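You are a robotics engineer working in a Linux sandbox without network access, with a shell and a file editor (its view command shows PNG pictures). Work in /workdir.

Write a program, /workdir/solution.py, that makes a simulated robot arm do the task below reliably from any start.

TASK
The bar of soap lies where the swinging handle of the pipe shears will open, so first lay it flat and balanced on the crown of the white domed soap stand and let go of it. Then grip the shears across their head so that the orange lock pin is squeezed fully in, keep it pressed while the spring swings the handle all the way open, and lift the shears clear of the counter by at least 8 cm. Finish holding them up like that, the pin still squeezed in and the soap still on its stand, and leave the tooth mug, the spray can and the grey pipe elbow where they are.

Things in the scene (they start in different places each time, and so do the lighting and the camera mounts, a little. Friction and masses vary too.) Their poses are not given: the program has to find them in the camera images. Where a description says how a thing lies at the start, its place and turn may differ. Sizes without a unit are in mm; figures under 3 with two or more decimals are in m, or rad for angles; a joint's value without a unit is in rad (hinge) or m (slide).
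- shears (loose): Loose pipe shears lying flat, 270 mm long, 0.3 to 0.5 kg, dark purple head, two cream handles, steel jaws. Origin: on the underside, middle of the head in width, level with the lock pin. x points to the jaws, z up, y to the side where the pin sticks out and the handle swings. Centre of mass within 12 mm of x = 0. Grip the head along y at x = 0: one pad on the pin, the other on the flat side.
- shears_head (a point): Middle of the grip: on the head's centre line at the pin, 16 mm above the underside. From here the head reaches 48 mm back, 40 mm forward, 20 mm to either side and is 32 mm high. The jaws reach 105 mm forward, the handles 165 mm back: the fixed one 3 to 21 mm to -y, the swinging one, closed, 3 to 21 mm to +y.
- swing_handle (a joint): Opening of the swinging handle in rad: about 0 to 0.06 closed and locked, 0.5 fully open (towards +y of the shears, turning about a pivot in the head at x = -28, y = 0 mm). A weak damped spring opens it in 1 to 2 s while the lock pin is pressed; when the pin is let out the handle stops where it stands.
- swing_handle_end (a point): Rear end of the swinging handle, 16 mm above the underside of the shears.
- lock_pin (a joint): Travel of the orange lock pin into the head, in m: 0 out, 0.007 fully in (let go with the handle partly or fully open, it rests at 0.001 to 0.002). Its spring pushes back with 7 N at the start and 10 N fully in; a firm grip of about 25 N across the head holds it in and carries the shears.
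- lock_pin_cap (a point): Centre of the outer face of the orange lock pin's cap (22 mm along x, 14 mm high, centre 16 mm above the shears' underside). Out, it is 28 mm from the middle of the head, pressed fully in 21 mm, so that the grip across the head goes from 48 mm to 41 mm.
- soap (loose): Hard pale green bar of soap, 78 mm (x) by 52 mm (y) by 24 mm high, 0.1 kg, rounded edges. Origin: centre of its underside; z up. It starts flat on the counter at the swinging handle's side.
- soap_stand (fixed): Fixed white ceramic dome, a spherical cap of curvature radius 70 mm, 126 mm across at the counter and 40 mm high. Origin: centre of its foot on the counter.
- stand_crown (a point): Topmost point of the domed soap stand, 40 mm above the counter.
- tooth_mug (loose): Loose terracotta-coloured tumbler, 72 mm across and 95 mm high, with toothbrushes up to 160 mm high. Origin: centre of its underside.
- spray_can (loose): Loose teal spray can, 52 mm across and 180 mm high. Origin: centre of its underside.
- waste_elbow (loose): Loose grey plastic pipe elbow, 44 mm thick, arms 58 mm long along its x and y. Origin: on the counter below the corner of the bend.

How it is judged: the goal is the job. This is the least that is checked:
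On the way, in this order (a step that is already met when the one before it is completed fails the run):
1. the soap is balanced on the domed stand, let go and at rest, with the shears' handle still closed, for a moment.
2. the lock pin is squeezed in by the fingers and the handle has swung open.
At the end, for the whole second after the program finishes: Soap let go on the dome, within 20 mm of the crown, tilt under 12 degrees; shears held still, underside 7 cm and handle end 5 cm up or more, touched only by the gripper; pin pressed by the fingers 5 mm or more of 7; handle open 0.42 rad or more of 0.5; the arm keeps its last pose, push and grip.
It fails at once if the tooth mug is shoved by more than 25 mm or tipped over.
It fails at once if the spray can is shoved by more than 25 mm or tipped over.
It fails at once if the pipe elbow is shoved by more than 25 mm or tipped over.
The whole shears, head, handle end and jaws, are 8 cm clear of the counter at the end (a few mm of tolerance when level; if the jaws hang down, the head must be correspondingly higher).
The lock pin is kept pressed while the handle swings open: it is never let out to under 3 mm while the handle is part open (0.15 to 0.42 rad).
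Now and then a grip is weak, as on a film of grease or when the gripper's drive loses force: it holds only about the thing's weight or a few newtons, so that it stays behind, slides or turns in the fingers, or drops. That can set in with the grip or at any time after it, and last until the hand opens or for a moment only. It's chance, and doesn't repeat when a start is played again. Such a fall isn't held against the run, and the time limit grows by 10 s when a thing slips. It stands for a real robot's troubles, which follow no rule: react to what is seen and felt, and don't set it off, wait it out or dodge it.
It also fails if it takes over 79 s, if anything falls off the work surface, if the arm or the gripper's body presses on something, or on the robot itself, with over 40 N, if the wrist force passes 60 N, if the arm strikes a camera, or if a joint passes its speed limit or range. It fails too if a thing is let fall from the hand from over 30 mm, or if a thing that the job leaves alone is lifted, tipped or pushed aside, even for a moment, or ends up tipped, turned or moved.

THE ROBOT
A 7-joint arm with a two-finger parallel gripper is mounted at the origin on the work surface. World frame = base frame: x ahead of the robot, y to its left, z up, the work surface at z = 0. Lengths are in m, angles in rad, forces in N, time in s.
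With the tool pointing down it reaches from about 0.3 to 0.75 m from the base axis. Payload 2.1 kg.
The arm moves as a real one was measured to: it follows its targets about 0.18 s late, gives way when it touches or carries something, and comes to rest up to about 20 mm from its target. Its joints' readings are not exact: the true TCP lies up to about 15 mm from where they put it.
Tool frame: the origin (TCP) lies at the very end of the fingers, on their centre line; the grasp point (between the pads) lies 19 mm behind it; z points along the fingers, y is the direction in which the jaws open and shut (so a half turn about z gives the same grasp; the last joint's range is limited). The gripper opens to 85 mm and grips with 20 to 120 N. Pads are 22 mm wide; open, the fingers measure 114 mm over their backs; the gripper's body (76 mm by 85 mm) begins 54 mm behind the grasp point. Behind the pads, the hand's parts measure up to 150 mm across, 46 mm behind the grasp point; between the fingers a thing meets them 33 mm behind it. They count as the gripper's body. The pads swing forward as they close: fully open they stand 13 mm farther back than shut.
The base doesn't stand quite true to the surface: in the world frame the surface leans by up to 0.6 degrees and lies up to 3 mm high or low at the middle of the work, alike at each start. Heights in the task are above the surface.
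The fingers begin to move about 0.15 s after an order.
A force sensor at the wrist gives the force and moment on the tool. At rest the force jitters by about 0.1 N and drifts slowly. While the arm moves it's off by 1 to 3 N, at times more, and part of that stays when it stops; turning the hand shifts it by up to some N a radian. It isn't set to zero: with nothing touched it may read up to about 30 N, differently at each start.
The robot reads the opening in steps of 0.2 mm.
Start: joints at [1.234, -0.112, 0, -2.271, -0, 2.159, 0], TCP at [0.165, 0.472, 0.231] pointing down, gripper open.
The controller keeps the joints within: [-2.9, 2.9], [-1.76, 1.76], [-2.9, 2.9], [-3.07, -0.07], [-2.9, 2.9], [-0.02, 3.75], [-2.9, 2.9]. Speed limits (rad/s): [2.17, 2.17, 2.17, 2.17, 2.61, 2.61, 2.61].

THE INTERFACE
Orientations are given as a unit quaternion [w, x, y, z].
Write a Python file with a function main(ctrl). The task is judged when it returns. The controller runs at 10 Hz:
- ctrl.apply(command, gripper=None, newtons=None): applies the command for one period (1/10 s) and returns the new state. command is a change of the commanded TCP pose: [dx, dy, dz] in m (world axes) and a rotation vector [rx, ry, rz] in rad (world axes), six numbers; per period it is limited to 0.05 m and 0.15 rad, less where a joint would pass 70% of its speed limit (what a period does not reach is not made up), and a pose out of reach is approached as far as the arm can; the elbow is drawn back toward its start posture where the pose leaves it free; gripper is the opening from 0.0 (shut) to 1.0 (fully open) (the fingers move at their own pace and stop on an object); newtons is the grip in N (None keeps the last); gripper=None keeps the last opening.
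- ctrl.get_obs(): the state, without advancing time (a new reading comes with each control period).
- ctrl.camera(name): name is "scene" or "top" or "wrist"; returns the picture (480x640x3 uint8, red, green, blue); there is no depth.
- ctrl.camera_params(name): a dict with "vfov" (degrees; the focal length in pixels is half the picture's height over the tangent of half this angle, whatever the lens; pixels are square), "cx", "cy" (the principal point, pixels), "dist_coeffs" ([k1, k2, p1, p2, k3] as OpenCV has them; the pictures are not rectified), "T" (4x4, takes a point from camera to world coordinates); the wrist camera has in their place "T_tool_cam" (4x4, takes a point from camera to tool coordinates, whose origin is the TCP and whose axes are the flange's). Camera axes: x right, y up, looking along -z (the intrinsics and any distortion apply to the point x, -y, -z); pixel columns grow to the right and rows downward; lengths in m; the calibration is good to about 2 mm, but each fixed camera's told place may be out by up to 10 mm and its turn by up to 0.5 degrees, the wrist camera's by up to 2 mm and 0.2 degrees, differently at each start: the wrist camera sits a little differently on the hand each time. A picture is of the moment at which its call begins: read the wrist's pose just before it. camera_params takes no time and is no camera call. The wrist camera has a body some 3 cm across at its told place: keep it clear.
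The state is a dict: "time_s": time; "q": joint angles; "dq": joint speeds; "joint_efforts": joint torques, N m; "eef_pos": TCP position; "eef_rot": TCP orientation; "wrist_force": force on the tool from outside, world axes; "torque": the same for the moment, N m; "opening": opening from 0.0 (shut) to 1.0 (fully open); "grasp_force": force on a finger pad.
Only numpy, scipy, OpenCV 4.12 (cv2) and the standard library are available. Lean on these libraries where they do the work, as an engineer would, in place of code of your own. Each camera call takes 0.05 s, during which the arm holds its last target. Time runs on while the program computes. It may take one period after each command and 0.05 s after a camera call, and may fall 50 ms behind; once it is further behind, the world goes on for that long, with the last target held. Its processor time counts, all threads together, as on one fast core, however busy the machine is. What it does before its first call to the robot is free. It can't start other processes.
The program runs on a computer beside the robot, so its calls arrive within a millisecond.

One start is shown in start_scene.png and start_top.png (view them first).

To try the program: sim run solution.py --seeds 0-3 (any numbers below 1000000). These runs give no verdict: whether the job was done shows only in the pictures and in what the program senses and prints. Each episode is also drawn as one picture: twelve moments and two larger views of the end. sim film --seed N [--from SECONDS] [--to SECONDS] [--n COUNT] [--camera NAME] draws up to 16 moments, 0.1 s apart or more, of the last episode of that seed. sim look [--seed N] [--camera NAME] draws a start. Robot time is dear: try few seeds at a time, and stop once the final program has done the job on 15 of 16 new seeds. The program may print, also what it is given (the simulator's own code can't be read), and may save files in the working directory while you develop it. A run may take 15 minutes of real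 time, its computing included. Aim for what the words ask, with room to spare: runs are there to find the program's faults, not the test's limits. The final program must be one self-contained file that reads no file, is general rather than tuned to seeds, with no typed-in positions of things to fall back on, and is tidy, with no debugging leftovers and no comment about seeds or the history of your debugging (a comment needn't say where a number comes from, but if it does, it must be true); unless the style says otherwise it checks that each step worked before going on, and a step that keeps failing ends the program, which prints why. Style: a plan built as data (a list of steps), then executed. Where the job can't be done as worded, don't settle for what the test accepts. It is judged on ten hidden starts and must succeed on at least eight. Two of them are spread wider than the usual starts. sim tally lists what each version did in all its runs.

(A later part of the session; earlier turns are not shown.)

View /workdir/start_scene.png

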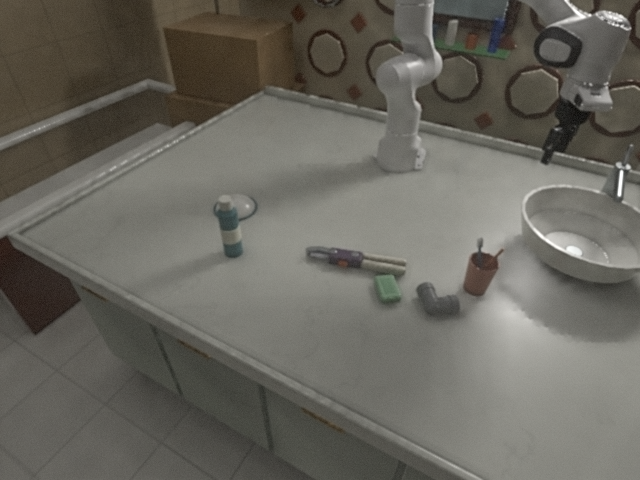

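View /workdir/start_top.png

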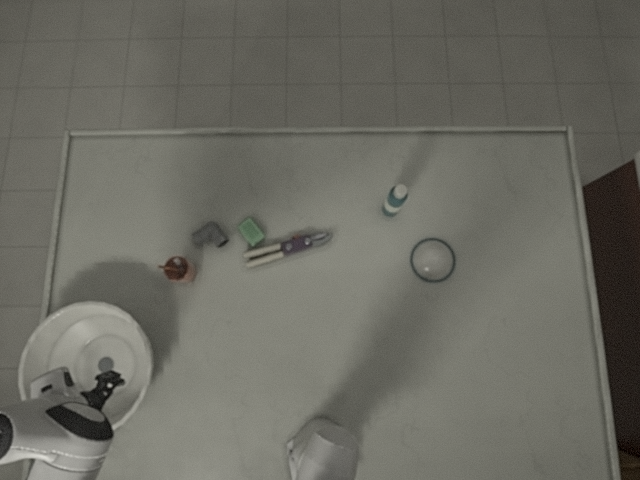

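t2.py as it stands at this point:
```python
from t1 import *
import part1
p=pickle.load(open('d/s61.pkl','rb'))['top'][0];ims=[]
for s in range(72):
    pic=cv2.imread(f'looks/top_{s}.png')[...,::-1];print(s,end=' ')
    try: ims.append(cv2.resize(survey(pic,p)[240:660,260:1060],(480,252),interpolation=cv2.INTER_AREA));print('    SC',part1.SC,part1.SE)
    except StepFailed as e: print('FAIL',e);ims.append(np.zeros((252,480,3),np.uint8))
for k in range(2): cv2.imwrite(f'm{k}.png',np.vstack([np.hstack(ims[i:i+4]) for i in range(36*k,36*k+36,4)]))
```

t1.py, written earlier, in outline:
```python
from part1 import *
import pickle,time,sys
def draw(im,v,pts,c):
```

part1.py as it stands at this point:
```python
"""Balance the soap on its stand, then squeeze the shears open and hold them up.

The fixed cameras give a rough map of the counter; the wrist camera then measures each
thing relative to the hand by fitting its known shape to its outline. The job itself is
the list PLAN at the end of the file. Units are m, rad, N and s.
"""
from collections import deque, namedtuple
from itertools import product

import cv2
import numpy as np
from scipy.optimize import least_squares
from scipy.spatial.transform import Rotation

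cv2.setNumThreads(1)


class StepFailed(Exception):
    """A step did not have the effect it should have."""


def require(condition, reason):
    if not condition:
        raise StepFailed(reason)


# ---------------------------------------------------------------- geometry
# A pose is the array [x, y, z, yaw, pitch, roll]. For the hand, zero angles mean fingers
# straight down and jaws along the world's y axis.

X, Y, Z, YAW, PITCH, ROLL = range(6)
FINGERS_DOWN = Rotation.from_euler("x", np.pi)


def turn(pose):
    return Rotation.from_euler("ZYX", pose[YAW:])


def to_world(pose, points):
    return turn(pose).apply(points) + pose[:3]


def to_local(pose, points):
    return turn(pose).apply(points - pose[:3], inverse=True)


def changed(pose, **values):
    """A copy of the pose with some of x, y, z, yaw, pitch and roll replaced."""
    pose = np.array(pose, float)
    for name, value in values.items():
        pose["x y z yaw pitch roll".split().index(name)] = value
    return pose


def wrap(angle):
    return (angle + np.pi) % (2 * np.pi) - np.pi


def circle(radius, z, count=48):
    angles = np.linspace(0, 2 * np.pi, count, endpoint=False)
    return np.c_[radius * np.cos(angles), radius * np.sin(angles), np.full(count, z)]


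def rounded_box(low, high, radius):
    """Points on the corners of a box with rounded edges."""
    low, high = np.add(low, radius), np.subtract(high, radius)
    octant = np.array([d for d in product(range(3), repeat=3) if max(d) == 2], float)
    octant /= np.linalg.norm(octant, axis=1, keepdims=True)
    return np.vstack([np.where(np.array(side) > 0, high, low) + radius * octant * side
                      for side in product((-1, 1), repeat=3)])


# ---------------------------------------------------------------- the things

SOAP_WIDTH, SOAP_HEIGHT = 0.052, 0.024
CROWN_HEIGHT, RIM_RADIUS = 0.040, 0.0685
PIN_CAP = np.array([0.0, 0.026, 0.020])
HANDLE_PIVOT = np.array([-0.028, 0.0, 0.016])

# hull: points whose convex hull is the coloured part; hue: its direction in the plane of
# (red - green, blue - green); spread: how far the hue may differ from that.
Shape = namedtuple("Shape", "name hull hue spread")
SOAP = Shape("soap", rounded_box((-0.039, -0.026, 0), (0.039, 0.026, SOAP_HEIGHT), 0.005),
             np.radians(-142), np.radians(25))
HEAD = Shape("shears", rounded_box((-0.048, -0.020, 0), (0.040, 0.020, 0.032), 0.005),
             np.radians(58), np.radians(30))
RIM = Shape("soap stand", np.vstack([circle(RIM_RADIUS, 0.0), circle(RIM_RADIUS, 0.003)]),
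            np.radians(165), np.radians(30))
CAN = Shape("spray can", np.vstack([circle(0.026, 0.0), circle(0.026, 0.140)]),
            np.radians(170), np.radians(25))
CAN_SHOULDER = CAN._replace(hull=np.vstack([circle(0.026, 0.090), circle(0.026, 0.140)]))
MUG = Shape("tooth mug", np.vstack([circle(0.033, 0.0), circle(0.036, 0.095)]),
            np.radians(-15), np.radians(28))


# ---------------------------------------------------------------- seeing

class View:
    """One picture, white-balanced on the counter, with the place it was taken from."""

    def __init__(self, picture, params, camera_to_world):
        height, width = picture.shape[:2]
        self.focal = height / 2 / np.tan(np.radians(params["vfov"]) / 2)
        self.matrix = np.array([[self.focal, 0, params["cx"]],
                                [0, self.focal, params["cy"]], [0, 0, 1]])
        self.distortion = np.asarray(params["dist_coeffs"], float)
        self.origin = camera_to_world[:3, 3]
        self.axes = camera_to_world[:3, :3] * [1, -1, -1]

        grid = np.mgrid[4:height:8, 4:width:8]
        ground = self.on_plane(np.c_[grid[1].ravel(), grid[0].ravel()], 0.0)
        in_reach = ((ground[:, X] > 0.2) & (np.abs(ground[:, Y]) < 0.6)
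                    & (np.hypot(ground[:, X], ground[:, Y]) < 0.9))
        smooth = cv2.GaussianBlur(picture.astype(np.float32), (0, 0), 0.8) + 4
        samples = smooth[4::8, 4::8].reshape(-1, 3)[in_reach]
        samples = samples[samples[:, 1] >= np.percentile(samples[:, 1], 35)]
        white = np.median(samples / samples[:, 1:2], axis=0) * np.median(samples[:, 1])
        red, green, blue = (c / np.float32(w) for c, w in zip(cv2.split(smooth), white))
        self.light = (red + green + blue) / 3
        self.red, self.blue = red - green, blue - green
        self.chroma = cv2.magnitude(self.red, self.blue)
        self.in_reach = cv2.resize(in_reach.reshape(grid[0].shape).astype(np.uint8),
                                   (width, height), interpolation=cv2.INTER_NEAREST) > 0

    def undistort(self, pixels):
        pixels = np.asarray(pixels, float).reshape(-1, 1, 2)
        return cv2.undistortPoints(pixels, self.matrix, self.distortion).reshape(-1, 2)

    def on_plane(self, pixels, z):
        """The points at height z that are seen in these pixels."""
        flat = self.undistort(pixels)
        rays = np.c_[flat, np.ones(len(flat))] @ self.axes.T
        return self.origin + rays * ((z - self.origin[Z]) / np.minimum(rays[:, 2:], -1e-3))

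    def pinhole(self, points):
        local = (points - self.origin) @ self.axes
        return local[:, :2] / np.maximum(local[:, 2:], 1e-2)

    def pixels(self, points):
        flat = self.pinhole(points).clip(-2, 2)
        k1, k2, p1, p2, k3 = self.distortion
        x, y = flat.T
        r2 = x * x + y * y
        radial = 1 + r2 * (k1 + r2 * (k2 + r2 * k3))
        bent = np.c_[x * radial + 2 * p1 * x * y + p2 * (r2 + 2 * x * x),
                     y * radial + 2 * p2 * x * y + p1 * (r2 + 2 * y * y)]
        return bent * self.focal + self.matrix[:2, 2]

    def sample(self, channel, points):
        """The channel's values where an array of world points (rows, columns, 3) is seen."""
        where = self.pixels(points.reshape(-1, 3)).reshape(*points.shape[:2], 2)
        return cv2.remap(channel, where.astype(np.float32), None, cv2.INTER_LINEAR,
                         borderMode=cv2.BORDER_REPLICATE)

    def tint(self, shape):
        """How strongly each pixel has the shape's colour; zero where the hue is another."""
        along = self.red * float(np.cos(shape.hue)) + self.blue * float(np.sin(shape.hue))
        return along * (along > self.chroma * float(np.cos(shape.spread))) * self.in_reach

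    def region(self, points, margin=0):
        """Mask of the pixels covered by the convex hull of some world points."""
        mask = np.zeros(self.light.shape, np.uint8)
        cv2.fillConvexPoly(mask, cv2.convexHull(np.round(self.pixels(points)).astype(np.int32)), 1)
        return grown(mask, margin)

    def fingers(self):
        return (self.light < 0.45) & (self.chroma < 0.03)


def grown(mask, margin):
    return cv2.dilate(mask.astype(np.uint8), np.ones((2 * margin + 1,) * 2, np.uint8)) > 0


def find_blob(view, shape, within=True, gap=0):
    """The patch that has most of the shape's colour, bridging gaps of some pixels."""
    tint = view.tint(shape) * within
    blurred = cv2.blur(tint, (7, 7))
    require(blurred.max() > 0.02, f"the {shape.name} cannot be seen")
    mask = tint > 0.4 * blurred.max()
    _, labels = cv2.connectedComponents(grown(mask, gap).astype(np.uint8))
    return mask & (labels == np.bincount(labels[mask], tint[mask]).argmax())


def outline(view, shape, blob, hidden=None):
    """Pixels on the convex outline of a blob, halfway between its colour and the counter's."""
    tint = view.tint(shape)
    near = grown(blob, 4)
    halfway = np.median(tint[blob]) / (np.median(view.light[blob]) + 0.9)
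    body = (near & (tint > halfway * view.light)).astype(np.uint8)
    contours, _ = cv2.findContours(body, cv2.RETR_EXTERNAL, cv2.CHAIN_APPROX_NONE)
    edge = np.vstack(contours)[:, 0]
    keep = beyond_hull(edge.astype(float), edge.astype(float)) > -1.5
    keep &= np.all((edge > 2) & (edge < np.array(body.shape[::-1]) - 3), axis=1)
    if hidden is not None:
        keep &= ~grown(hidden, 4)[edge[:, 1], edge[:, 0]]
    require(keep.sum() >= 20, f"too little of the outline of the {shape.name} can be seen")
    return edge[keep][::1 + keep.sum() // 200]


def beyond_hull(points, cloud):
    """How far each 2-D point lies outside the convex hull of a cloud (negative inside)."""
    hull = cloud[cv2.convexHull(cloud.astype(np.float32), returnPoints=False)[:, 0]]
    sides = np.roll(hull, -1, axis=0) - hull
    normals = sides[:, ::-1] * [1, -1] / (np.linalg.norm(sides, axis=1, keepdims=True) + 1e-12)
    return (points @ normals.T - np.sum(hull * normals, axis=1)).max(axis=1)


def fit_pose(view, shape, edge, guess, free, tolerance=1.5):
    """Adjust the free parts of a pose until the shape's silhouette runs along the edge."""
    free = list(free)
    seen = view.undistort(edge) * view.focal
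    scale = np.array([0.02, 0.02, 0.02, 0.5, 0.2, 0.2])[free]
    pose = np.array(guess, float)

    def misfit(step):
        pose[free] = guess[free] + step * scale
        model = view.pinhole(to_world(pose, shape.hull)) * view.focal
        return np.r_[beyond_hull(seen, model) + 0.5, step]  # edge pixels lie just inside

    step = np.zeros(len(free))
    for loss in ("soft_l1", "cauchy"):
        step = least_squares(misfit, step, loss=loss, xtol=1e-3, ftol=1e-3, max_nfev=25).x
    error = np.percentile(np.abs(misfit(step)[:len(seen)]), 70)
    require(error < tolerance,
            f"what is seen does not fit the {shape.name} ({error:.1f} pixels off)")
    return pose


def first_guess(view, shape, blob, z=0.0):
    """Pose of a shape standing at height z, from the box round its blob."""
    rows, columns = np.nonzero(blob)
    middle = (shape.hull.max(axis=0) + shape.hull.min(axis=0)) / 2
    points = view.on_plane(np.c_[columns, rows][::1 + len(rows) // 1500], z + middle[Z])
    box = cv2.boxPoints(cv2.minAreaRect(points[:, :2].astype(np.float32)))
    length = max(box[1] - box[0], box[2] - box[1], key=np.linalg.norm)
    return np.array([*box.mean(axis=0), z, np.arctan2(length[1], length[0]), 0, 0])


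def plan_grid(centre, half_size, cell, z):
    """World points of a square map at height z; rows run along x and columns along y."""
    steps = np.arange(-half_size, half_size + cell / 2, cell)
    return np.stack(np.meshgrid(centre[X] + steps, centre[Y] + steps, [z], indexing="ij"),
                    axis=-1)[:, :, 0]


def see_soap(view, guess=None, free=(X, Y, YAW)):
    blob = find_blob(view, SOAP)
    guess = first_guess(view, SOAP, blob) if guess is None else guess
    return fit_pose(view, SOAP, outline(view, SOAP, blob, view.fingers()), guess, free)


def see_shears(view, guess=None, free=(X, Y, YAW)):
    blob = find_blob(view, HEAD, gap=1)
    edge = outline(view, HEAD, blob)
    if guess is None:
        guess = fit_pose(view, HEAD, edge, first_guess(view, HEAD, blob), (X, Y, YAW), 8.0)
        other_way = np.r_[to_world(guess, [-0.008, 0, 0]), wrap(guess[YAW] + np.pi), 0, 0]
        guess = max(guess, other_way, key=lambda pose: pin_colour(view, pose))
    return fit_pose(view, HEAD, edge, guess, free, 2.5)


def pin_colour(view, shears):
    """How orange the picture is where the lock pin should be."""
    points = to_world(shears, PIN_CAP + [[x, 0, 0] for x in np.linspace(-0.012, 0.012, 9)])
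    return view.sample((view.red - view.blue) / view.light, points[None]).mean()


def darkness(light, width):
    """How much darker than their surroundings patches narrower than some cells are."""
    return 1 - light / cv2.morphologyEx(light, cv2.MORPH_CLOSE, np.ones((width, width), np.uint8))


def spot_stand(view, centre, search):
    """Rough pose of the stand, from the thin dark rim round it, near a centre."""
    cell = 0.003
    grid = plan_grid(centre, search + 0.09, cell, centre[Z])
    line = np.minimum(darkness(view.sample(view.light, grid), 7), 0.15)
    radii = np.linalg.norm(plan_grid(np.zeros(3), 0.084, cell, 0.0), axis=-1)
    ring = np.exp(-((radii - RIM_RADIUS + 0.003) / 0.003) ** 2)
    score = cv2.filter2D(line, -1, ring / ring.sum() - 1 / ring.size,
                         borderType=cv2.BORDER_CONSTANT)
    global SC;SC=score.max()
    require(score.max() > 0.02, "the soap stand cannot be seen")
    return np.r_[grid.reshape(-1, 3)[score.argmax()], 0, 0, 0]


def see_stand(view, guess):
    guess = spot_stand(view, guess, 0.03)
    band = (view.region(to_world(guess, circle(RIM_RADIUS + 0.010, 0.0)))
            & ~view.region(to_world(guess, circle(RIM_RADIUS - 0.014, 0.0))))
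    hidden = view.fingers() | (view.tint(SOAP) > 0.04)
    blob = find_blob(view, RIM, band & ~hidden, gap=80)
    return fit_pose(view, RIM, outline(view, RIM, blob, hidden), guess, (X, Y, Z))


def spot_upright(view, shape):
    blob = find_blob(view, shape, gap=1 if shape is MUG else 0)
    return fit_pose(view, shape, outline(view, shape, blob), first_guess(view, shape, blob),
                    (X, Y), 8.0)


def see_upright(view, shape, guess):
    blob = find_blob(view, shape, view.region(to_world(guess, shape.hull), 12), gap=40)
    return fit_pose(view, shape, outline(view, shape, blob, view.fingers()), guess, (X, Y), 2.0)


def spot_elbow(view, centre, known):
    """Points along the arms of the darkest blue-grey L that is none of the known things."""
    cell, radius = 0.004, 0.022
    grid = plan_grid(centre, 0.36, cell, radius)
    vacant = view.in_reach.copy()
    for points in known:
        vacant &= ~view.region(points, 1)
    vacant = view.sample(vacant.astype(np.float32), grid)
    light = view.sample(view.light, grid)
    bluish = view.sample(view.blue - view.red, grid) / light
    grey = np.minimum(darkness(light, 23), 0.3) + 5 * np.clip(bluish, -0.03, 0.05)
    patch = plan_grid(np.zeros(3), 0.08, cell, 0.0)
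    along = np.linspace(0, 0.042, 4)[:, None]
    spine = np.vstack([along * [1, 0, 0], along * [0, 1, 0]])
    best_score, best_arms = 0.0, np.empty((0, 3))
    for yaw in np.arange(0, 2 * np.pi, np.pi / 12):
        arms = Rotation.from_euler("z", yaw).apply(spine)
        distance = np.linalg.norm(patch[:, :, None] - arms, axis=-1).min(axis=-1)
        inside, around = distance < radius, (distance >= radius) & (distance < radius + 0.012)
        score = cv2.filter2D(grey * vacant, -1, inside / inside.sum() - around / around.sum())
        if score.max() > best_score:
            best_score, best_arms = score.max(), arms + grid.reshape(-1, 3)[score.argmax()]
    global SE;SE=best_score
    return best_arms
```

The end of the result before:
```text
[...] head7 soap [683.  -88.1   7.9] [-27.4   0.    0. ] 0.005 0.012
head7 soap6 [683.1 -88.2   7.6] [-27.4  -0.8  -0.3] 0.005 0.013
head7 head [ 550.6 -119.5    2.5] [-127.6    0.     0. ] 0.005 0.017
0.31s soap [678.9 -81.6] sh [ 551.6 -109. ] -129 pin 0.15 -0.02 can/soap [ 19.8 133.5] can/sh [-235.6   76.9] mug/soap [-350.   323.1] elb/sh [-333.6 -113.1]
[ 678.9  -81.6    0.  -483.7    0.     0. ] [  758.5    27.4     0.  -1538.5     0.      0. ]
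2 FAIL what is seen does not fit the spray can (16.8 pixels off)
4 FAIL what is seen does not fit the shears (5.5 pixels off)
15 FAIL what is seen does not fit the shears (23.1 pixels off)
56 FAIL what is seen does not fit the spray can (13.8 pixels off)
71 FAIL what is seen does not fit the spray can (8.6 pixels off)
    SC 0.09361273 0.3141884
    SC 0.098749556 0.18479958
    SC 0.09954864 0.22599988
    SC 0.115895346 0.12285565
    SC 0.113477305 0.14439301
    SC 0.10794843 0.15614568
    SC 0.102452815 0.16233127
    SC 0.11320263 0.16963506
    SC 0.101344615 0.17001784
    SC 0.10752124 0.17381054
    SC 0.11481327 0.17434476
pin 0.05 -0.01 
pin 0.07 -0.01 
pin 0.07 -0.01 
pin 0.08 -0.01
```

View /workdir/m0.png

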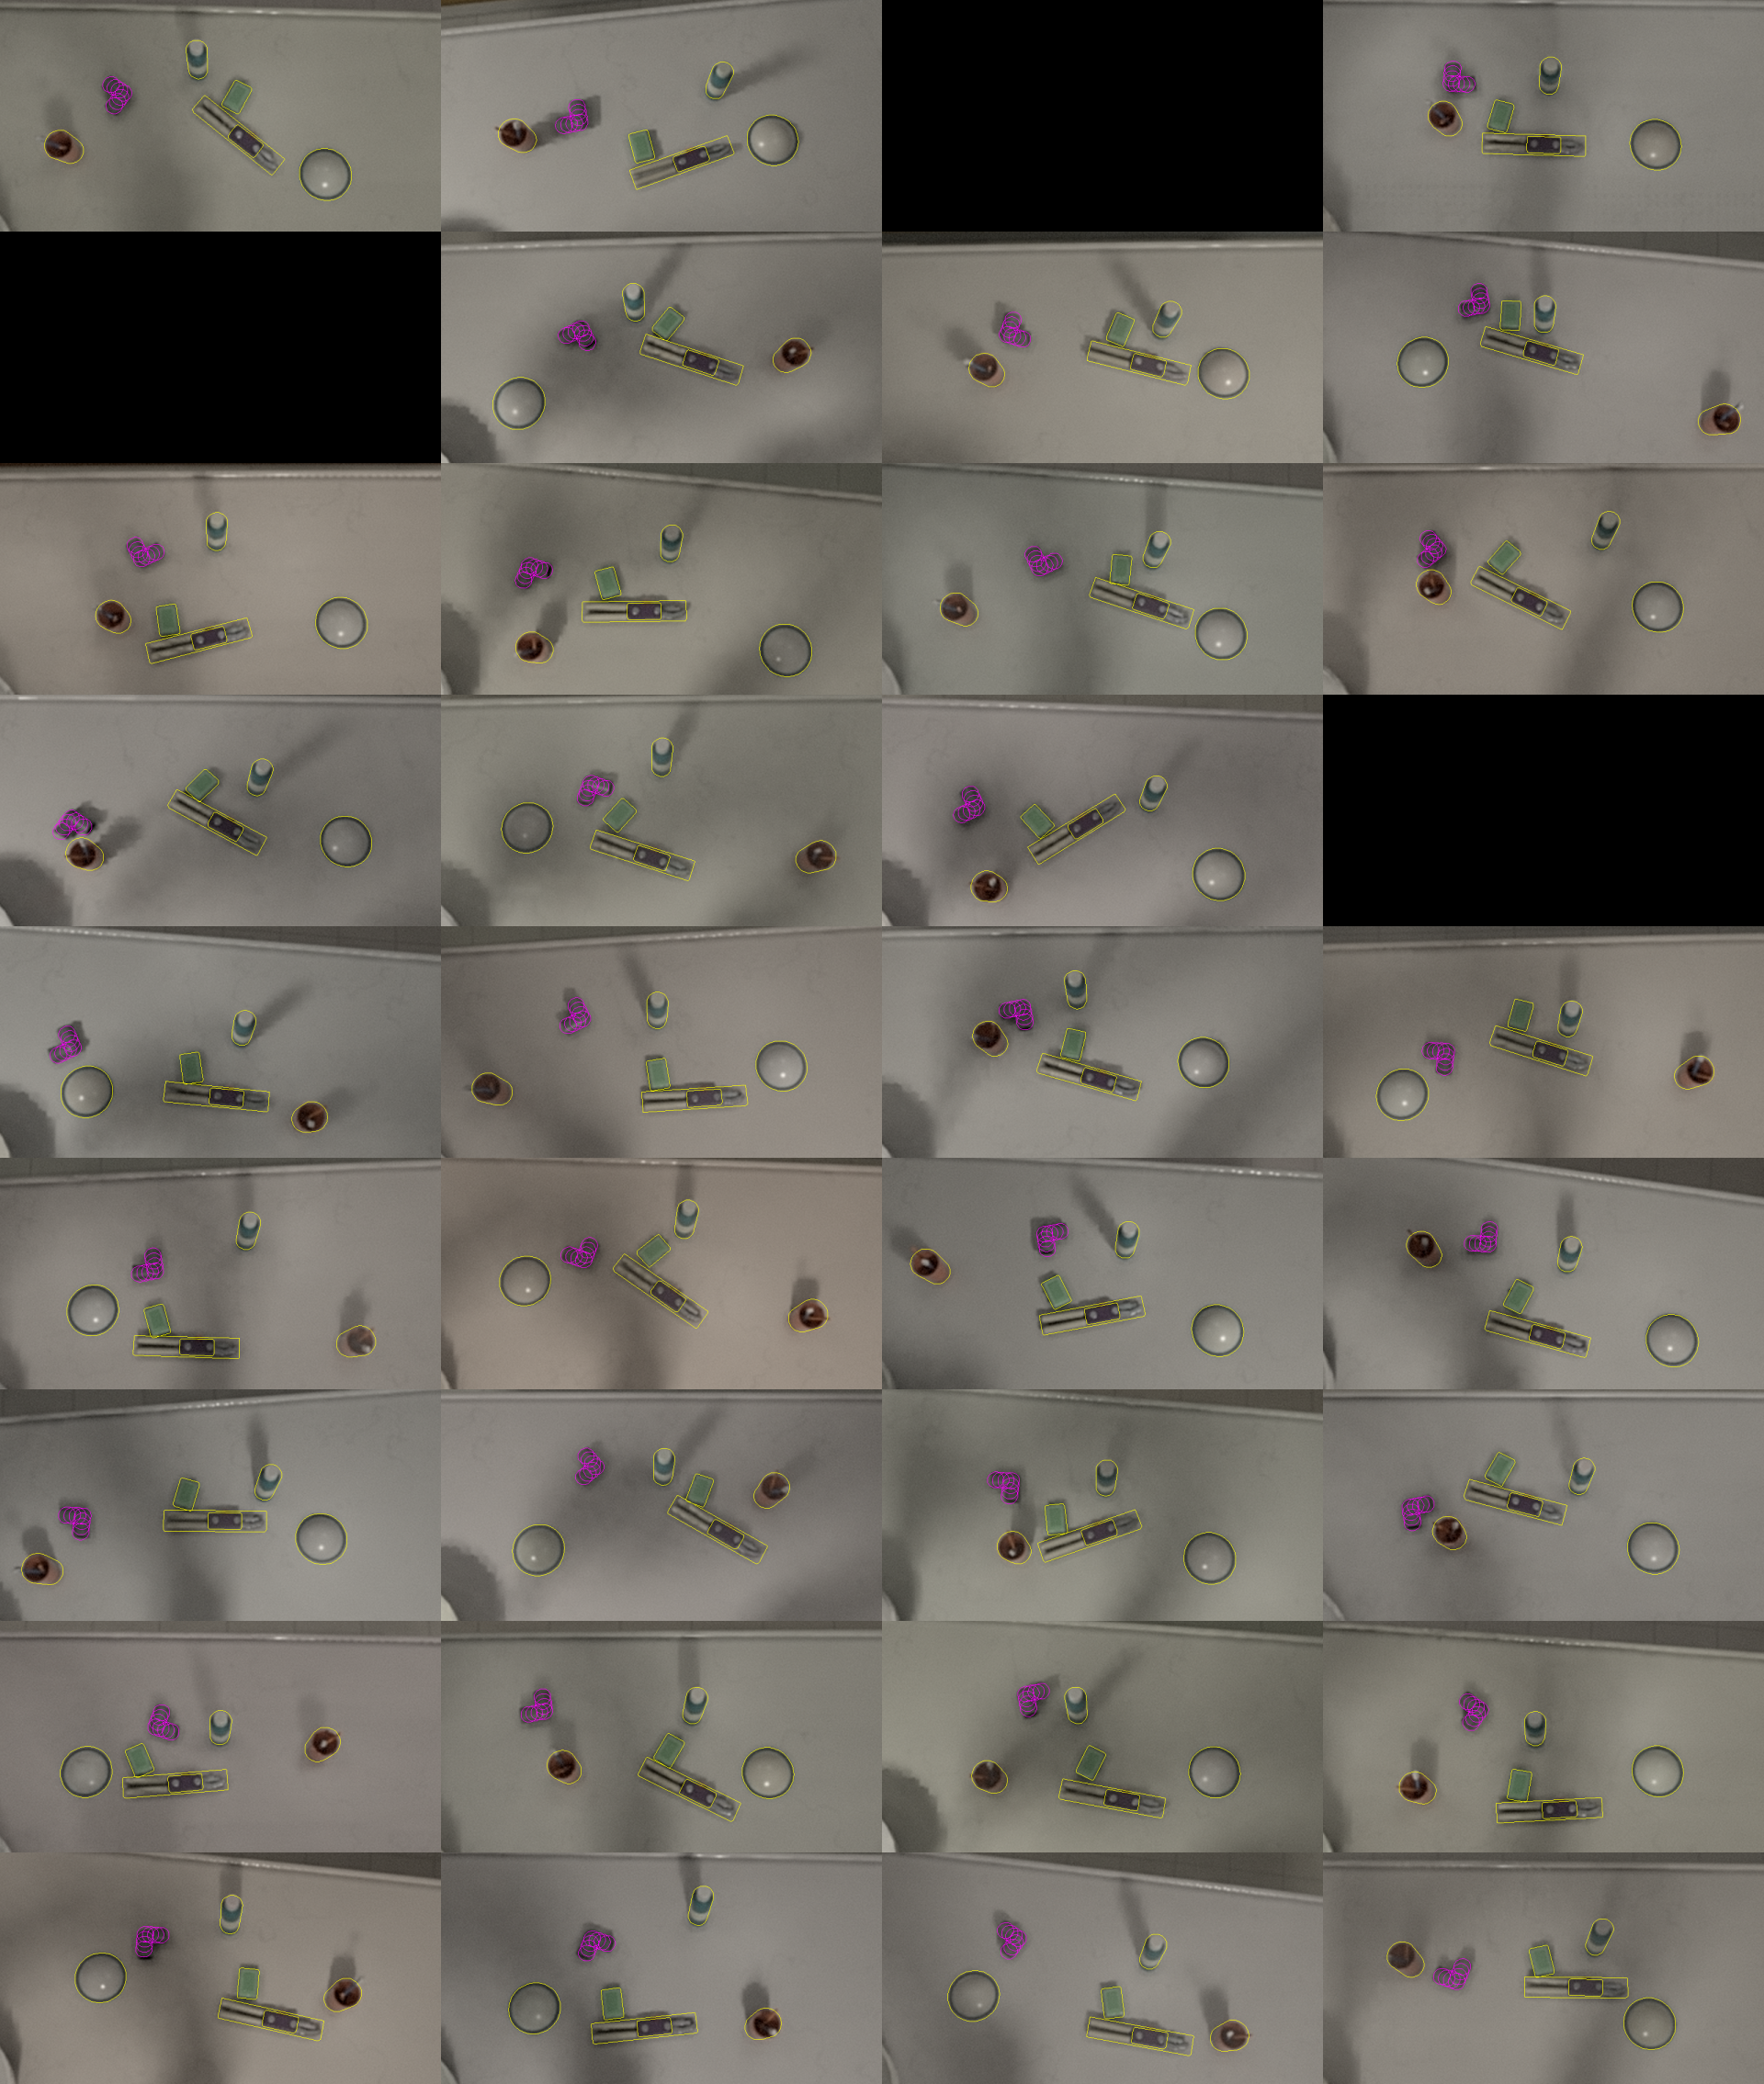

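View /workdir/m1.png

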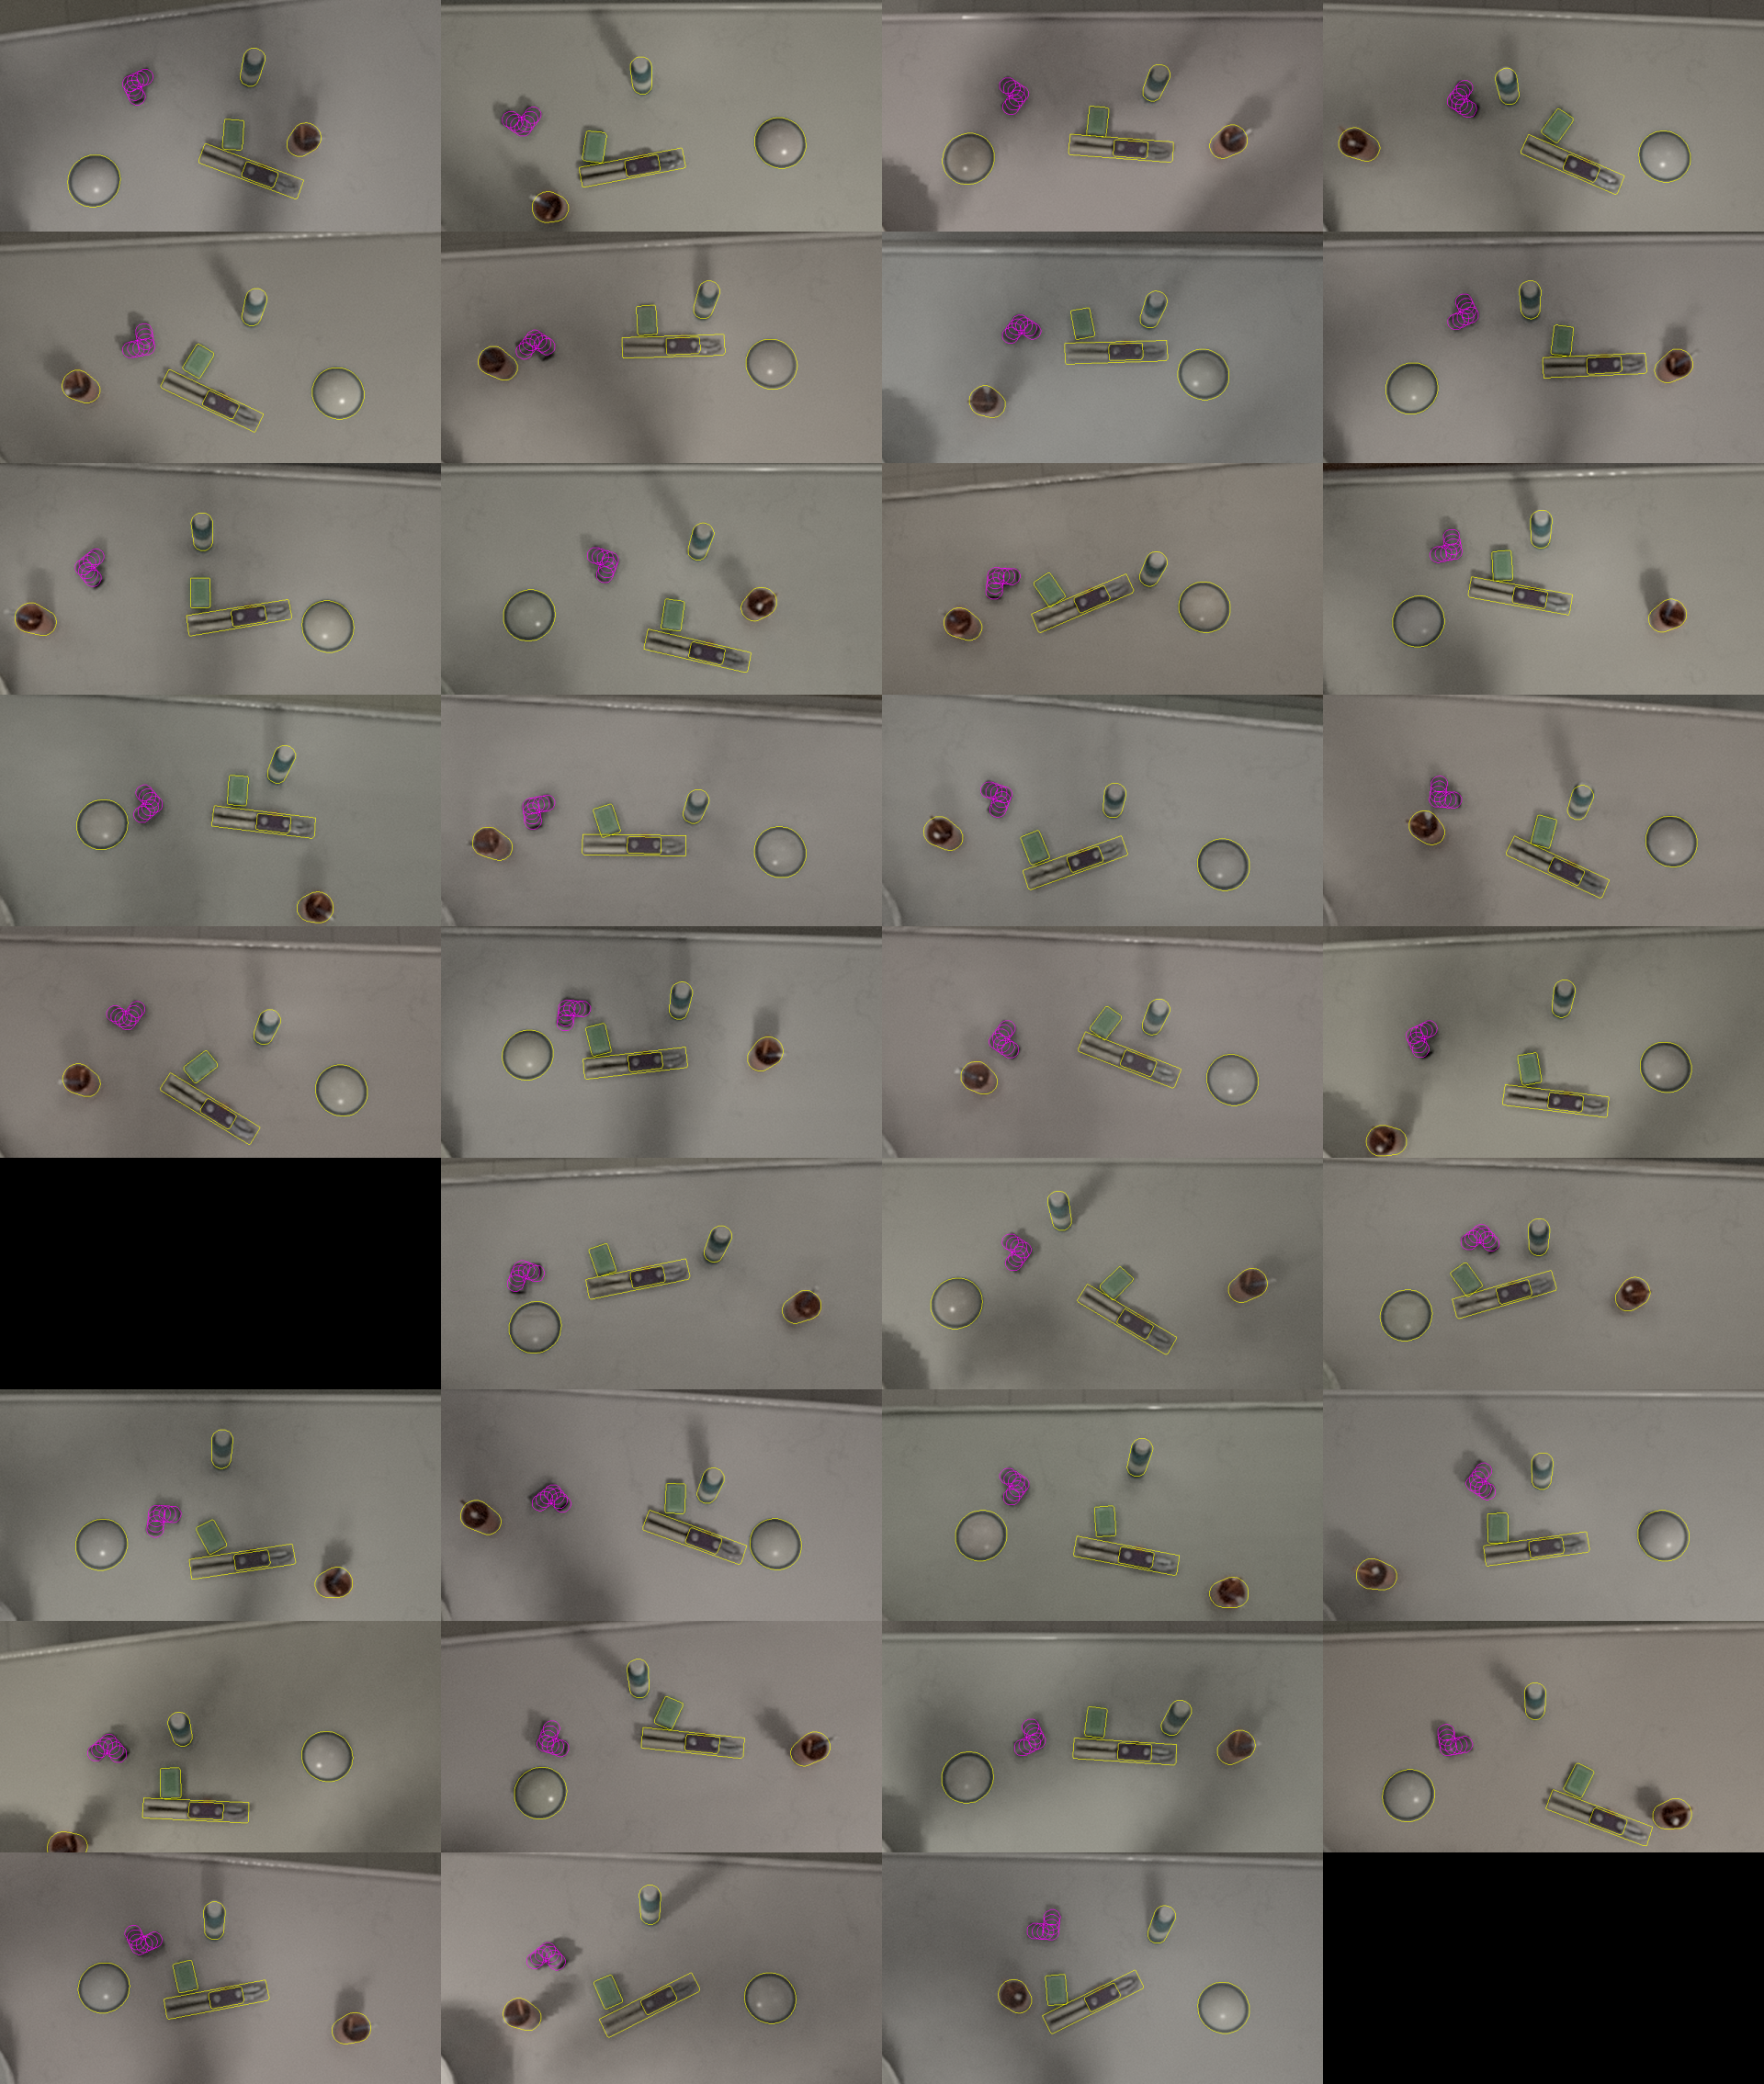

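```bash
cd /workdir; python3 - <<'E'
s=open('part1.py').read()
a=s.index("def find_blob");b=s.index("def outline")
s=s[:a]+'''def find_blob(view, shape, within=True, gap=0):
    """The patch that is most saturated with the shape's colour, bridging gaps of some pixels."""
    saturation = view.tint(shape) * within / np.maximum(view.light, 0.4)
    blurred = cv2.blur(saturation, (7, 7))
    require(blurred.max() > 0.05, f"the {shape.name} cannot be seen")
    mask = saturation > 0.4 * blurred.max()
    _, labels = cv2.connectedComponents(grown(mask, gap).astype(np.uint8))
    return mask & (labels == np.bincount(labels[mask], blurred[mask] ** 3).argmax())


'''+s[b:]
s=s.replace("near = grown(blob, 4)","near = grown(blob, 3)")
open('part1.py','w').write(s)
E
python3 t1.py | grep -v "^ "; python3 t2.py > t2.txt; grep FAIL t2.txt; grep -o "pin [-0-9. ]*" t2.txt | sort | head -4
cat > t4.py <<'E'
from t1 import *
import part1
D=pickle.load(open('d/p2.pkl','rb'));out=[]
of=part1.fit_pose;last={}
def fp(view,shape,edge,*a,**k):
    r=of(view,shape,edge,*a,**k);last['x']=(shape,edge,r);return r
part1.fit_pose=fp
S={n:(o,pic) for n,o,pic in D['shots']}
for n,f,box in (('soap6',lambda v:see_soap(v,None,range(4)),(180,220,380)),('head7',lambda v:see_shears(v,None,range(4)),(170,280,400)),('dome7',lambda v:see_stand(v,np.array([.4725,-.3228,0.007])),(150,170,430))):
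    o,pic=S[n];T=np.eye(4);T[:3,:3]=Rotation.from_quat(o['eef_rot'],scalar_first=True).as_matrix();T[:3,3]=o['eef_pos']
    v=View(pic,D['P']['wrist'],T@D['P']['wrist']['T_tool_cam']);f(v);sh,e,r=last['x']
    im=cv2.resize(pic[...,::-1],None,fx=4,fy=4,interpolation=cv2.INTER_CUBIC);draw(im,v,to_world(r,sh.hull),(0,255,255))
    for q in e: cv2.circle(im,(q[0]*4+2,q[1]*4+2),1,(0,0,255),-1)
    out.append(im[box[0]*4:box[0]*4+960,box[1]*4:box[2]*4])
cv2.imwrite('m.png',np.hstack(out))
E
python3 t4.py
```

View /workdir/m.png

```text
5 0.35s soap [682.1 -71.2] sh [ 566.9 -158.4] -111 pin 0.13 -0.01 can/soap [-26.5  94.9] can/sh [-221.7   81.4] mug/soap [ 122.3 -316.9] elb/sh [-317.8  -37.6]
7 0.43s soap [710.9  86.3] sh [610.  -13.2] -102 pin 0.11 -0.01 can/soap [-16.8 -92.1] can/sh [-24.8  85.9] mug/soap [-268.7 -550.4] elb/sh [-199.7   77.5]
19 0.39s soap [721.8  23.3] sh [608.4 -59.7] -109 pin 0.13 0.00 can/soap [   1.2 -135.3] can/sh [20.3 88.8] mug/soap [ -50.8 -484.9] elb/sh [-276.3  -78.7]
25 0.40s soap [ 641.6 -143.4] sh [ 516.6 -213.7] -120 pin 0.13 -0.01 can/soap [  4.6 111. ] can/sh [-234.    58.8] mug/soap [  54.1 -177.4] elb/sh [-404.7  -17.5]
53 0.44s soap [620.2 125.5] sh [562.5  -6.7] -79 pin 0.11 -0.00 can/soap [  32.  -234.3] can/sh [111.2 134.2] mug/soap [-155.7 -414.1] elb/sh [-201.9  139.4]
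61 0.42s soap [639.2 -71.2] sh [ 527. -155.] -107 pin 0.11 -0.01 can/soap [ 19.1 -85.5] can/sh [-38.3 128.7] mug/soap [-78.5 499.5] elb/sh [-387.3  -40.4]
65 0.44s soap [670.1 -73.4] sh [ 574.  -156.8] -102 pin 0.12 -0.02 can/soap [ 34.3 103.2] can/sh [-189.7  140.4] mug/soap [  48.9 -376.1] elb/sh [-371.6  -55.1]
70 0.41s soap [545.7 101.8] sh [528.7 -26.9] -62 pin 0.15 -0.01 can/soap [ 138.4 -295.7] can/sh [219.7  97. ] mug/soap [-16.9 104.7] elb/sh [-58.2 226.1]
soap25 soap [684.3 -93.3   9.4] [-27.8   0.    0. ] 0.006 0.012
soap25 soap6 [683.9 -94.2   9.3] [-27.9  -0.4  -3.2] 0.006 0.015
soap25 head [ 553.4 -124.2    0.2] [-128.1    0.     0. ] 0.006 0.017
soap25 stand [ 479.4 -330.9   16.8] [0. 0. 0.] 0.006 0.015
soap25 can [757.1  20.1   7. ] [0. 0. 0.] 0.006 0.010
soap13 soap [685.7 -91.3   7.2] [-27.7   0.    0. ] 0.008 0.012
soap13 soap6 [685.8 -92.1   6.6] [-27.7  -2.   -2.2] 0.008 0.015
soap13 head [ 552.7 -123.1    0.6] [-127.7    0.     0. ] 0.008 0.022
soap6 soap [686.1 -89.6   8. ] [-27.6   0.    0. ] 0.006 0.014
soap6 soap6 [686.4 -90.1   7.4] [-27.6  -1.9  -0.9] 0.006 0.016
soap6 head [ 552.  -122.6    4.1] [-127.7    0.     0. ] 0.006 0.019
soap6 can [760.5  22.7   7. ] [0. 0. 0.] 0.006 0.014
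dome15 head [ 557.5 -108.5   -0.5] [-127.1    0.     0. ] 0.004 0.021
dome15 stand [ 474.8 -330.7   10.5] [0. 0. 0.] 0.004 0.013
dome7 stand [ 476.1 -328.9   10.2] [0. 0. 0.] 0.003 0.016
head15 soap [682.3 -89.7   7.7] [-27.6   0.    0. ] 0.003 0.012
head15 soap6 [682.6 -89.9   7.2] [-27.6  -2.   -0.2] 0.003 0.014
head15 head [ 551.1 -120.5    1.1] [-127.7    0.     0. ] 0.003 0.016
head15 stand [ 474.  -335.6    4.7] [0. 0. 0.] 0.003 0.016
head7 soap [683.  -88.1   7.9] [-27.4   0.    0. ] 0.003 0.014
head7 soap6 [683.1 -88.2   7.6] [-27.4  -0.8  -0.3] 0.003 0.016
head7 head [ 550.6 -119.5    2.5] [-127.6    0.     0. ] 0.003 0.021
0.36s soap [678.9 -81.6] sh [ 551.8 -108.7] -129 pin 0.15 -0.02 can/soap [ 18.8 134.1] can/sh [-236.4   74.9] mug/soap [-353.8  319.3] elb/sh [-332.  -116.6]
[ 678.9  -81.6    0.  -495.1    0.     0. ] [  759.1    27.4     0.  -1477.5     0.      0. ]
pin 0.05 -0.01 
pin 0.07 -0.01 
pin 0.07 -0.01 
pin 0.07 -0.01
```

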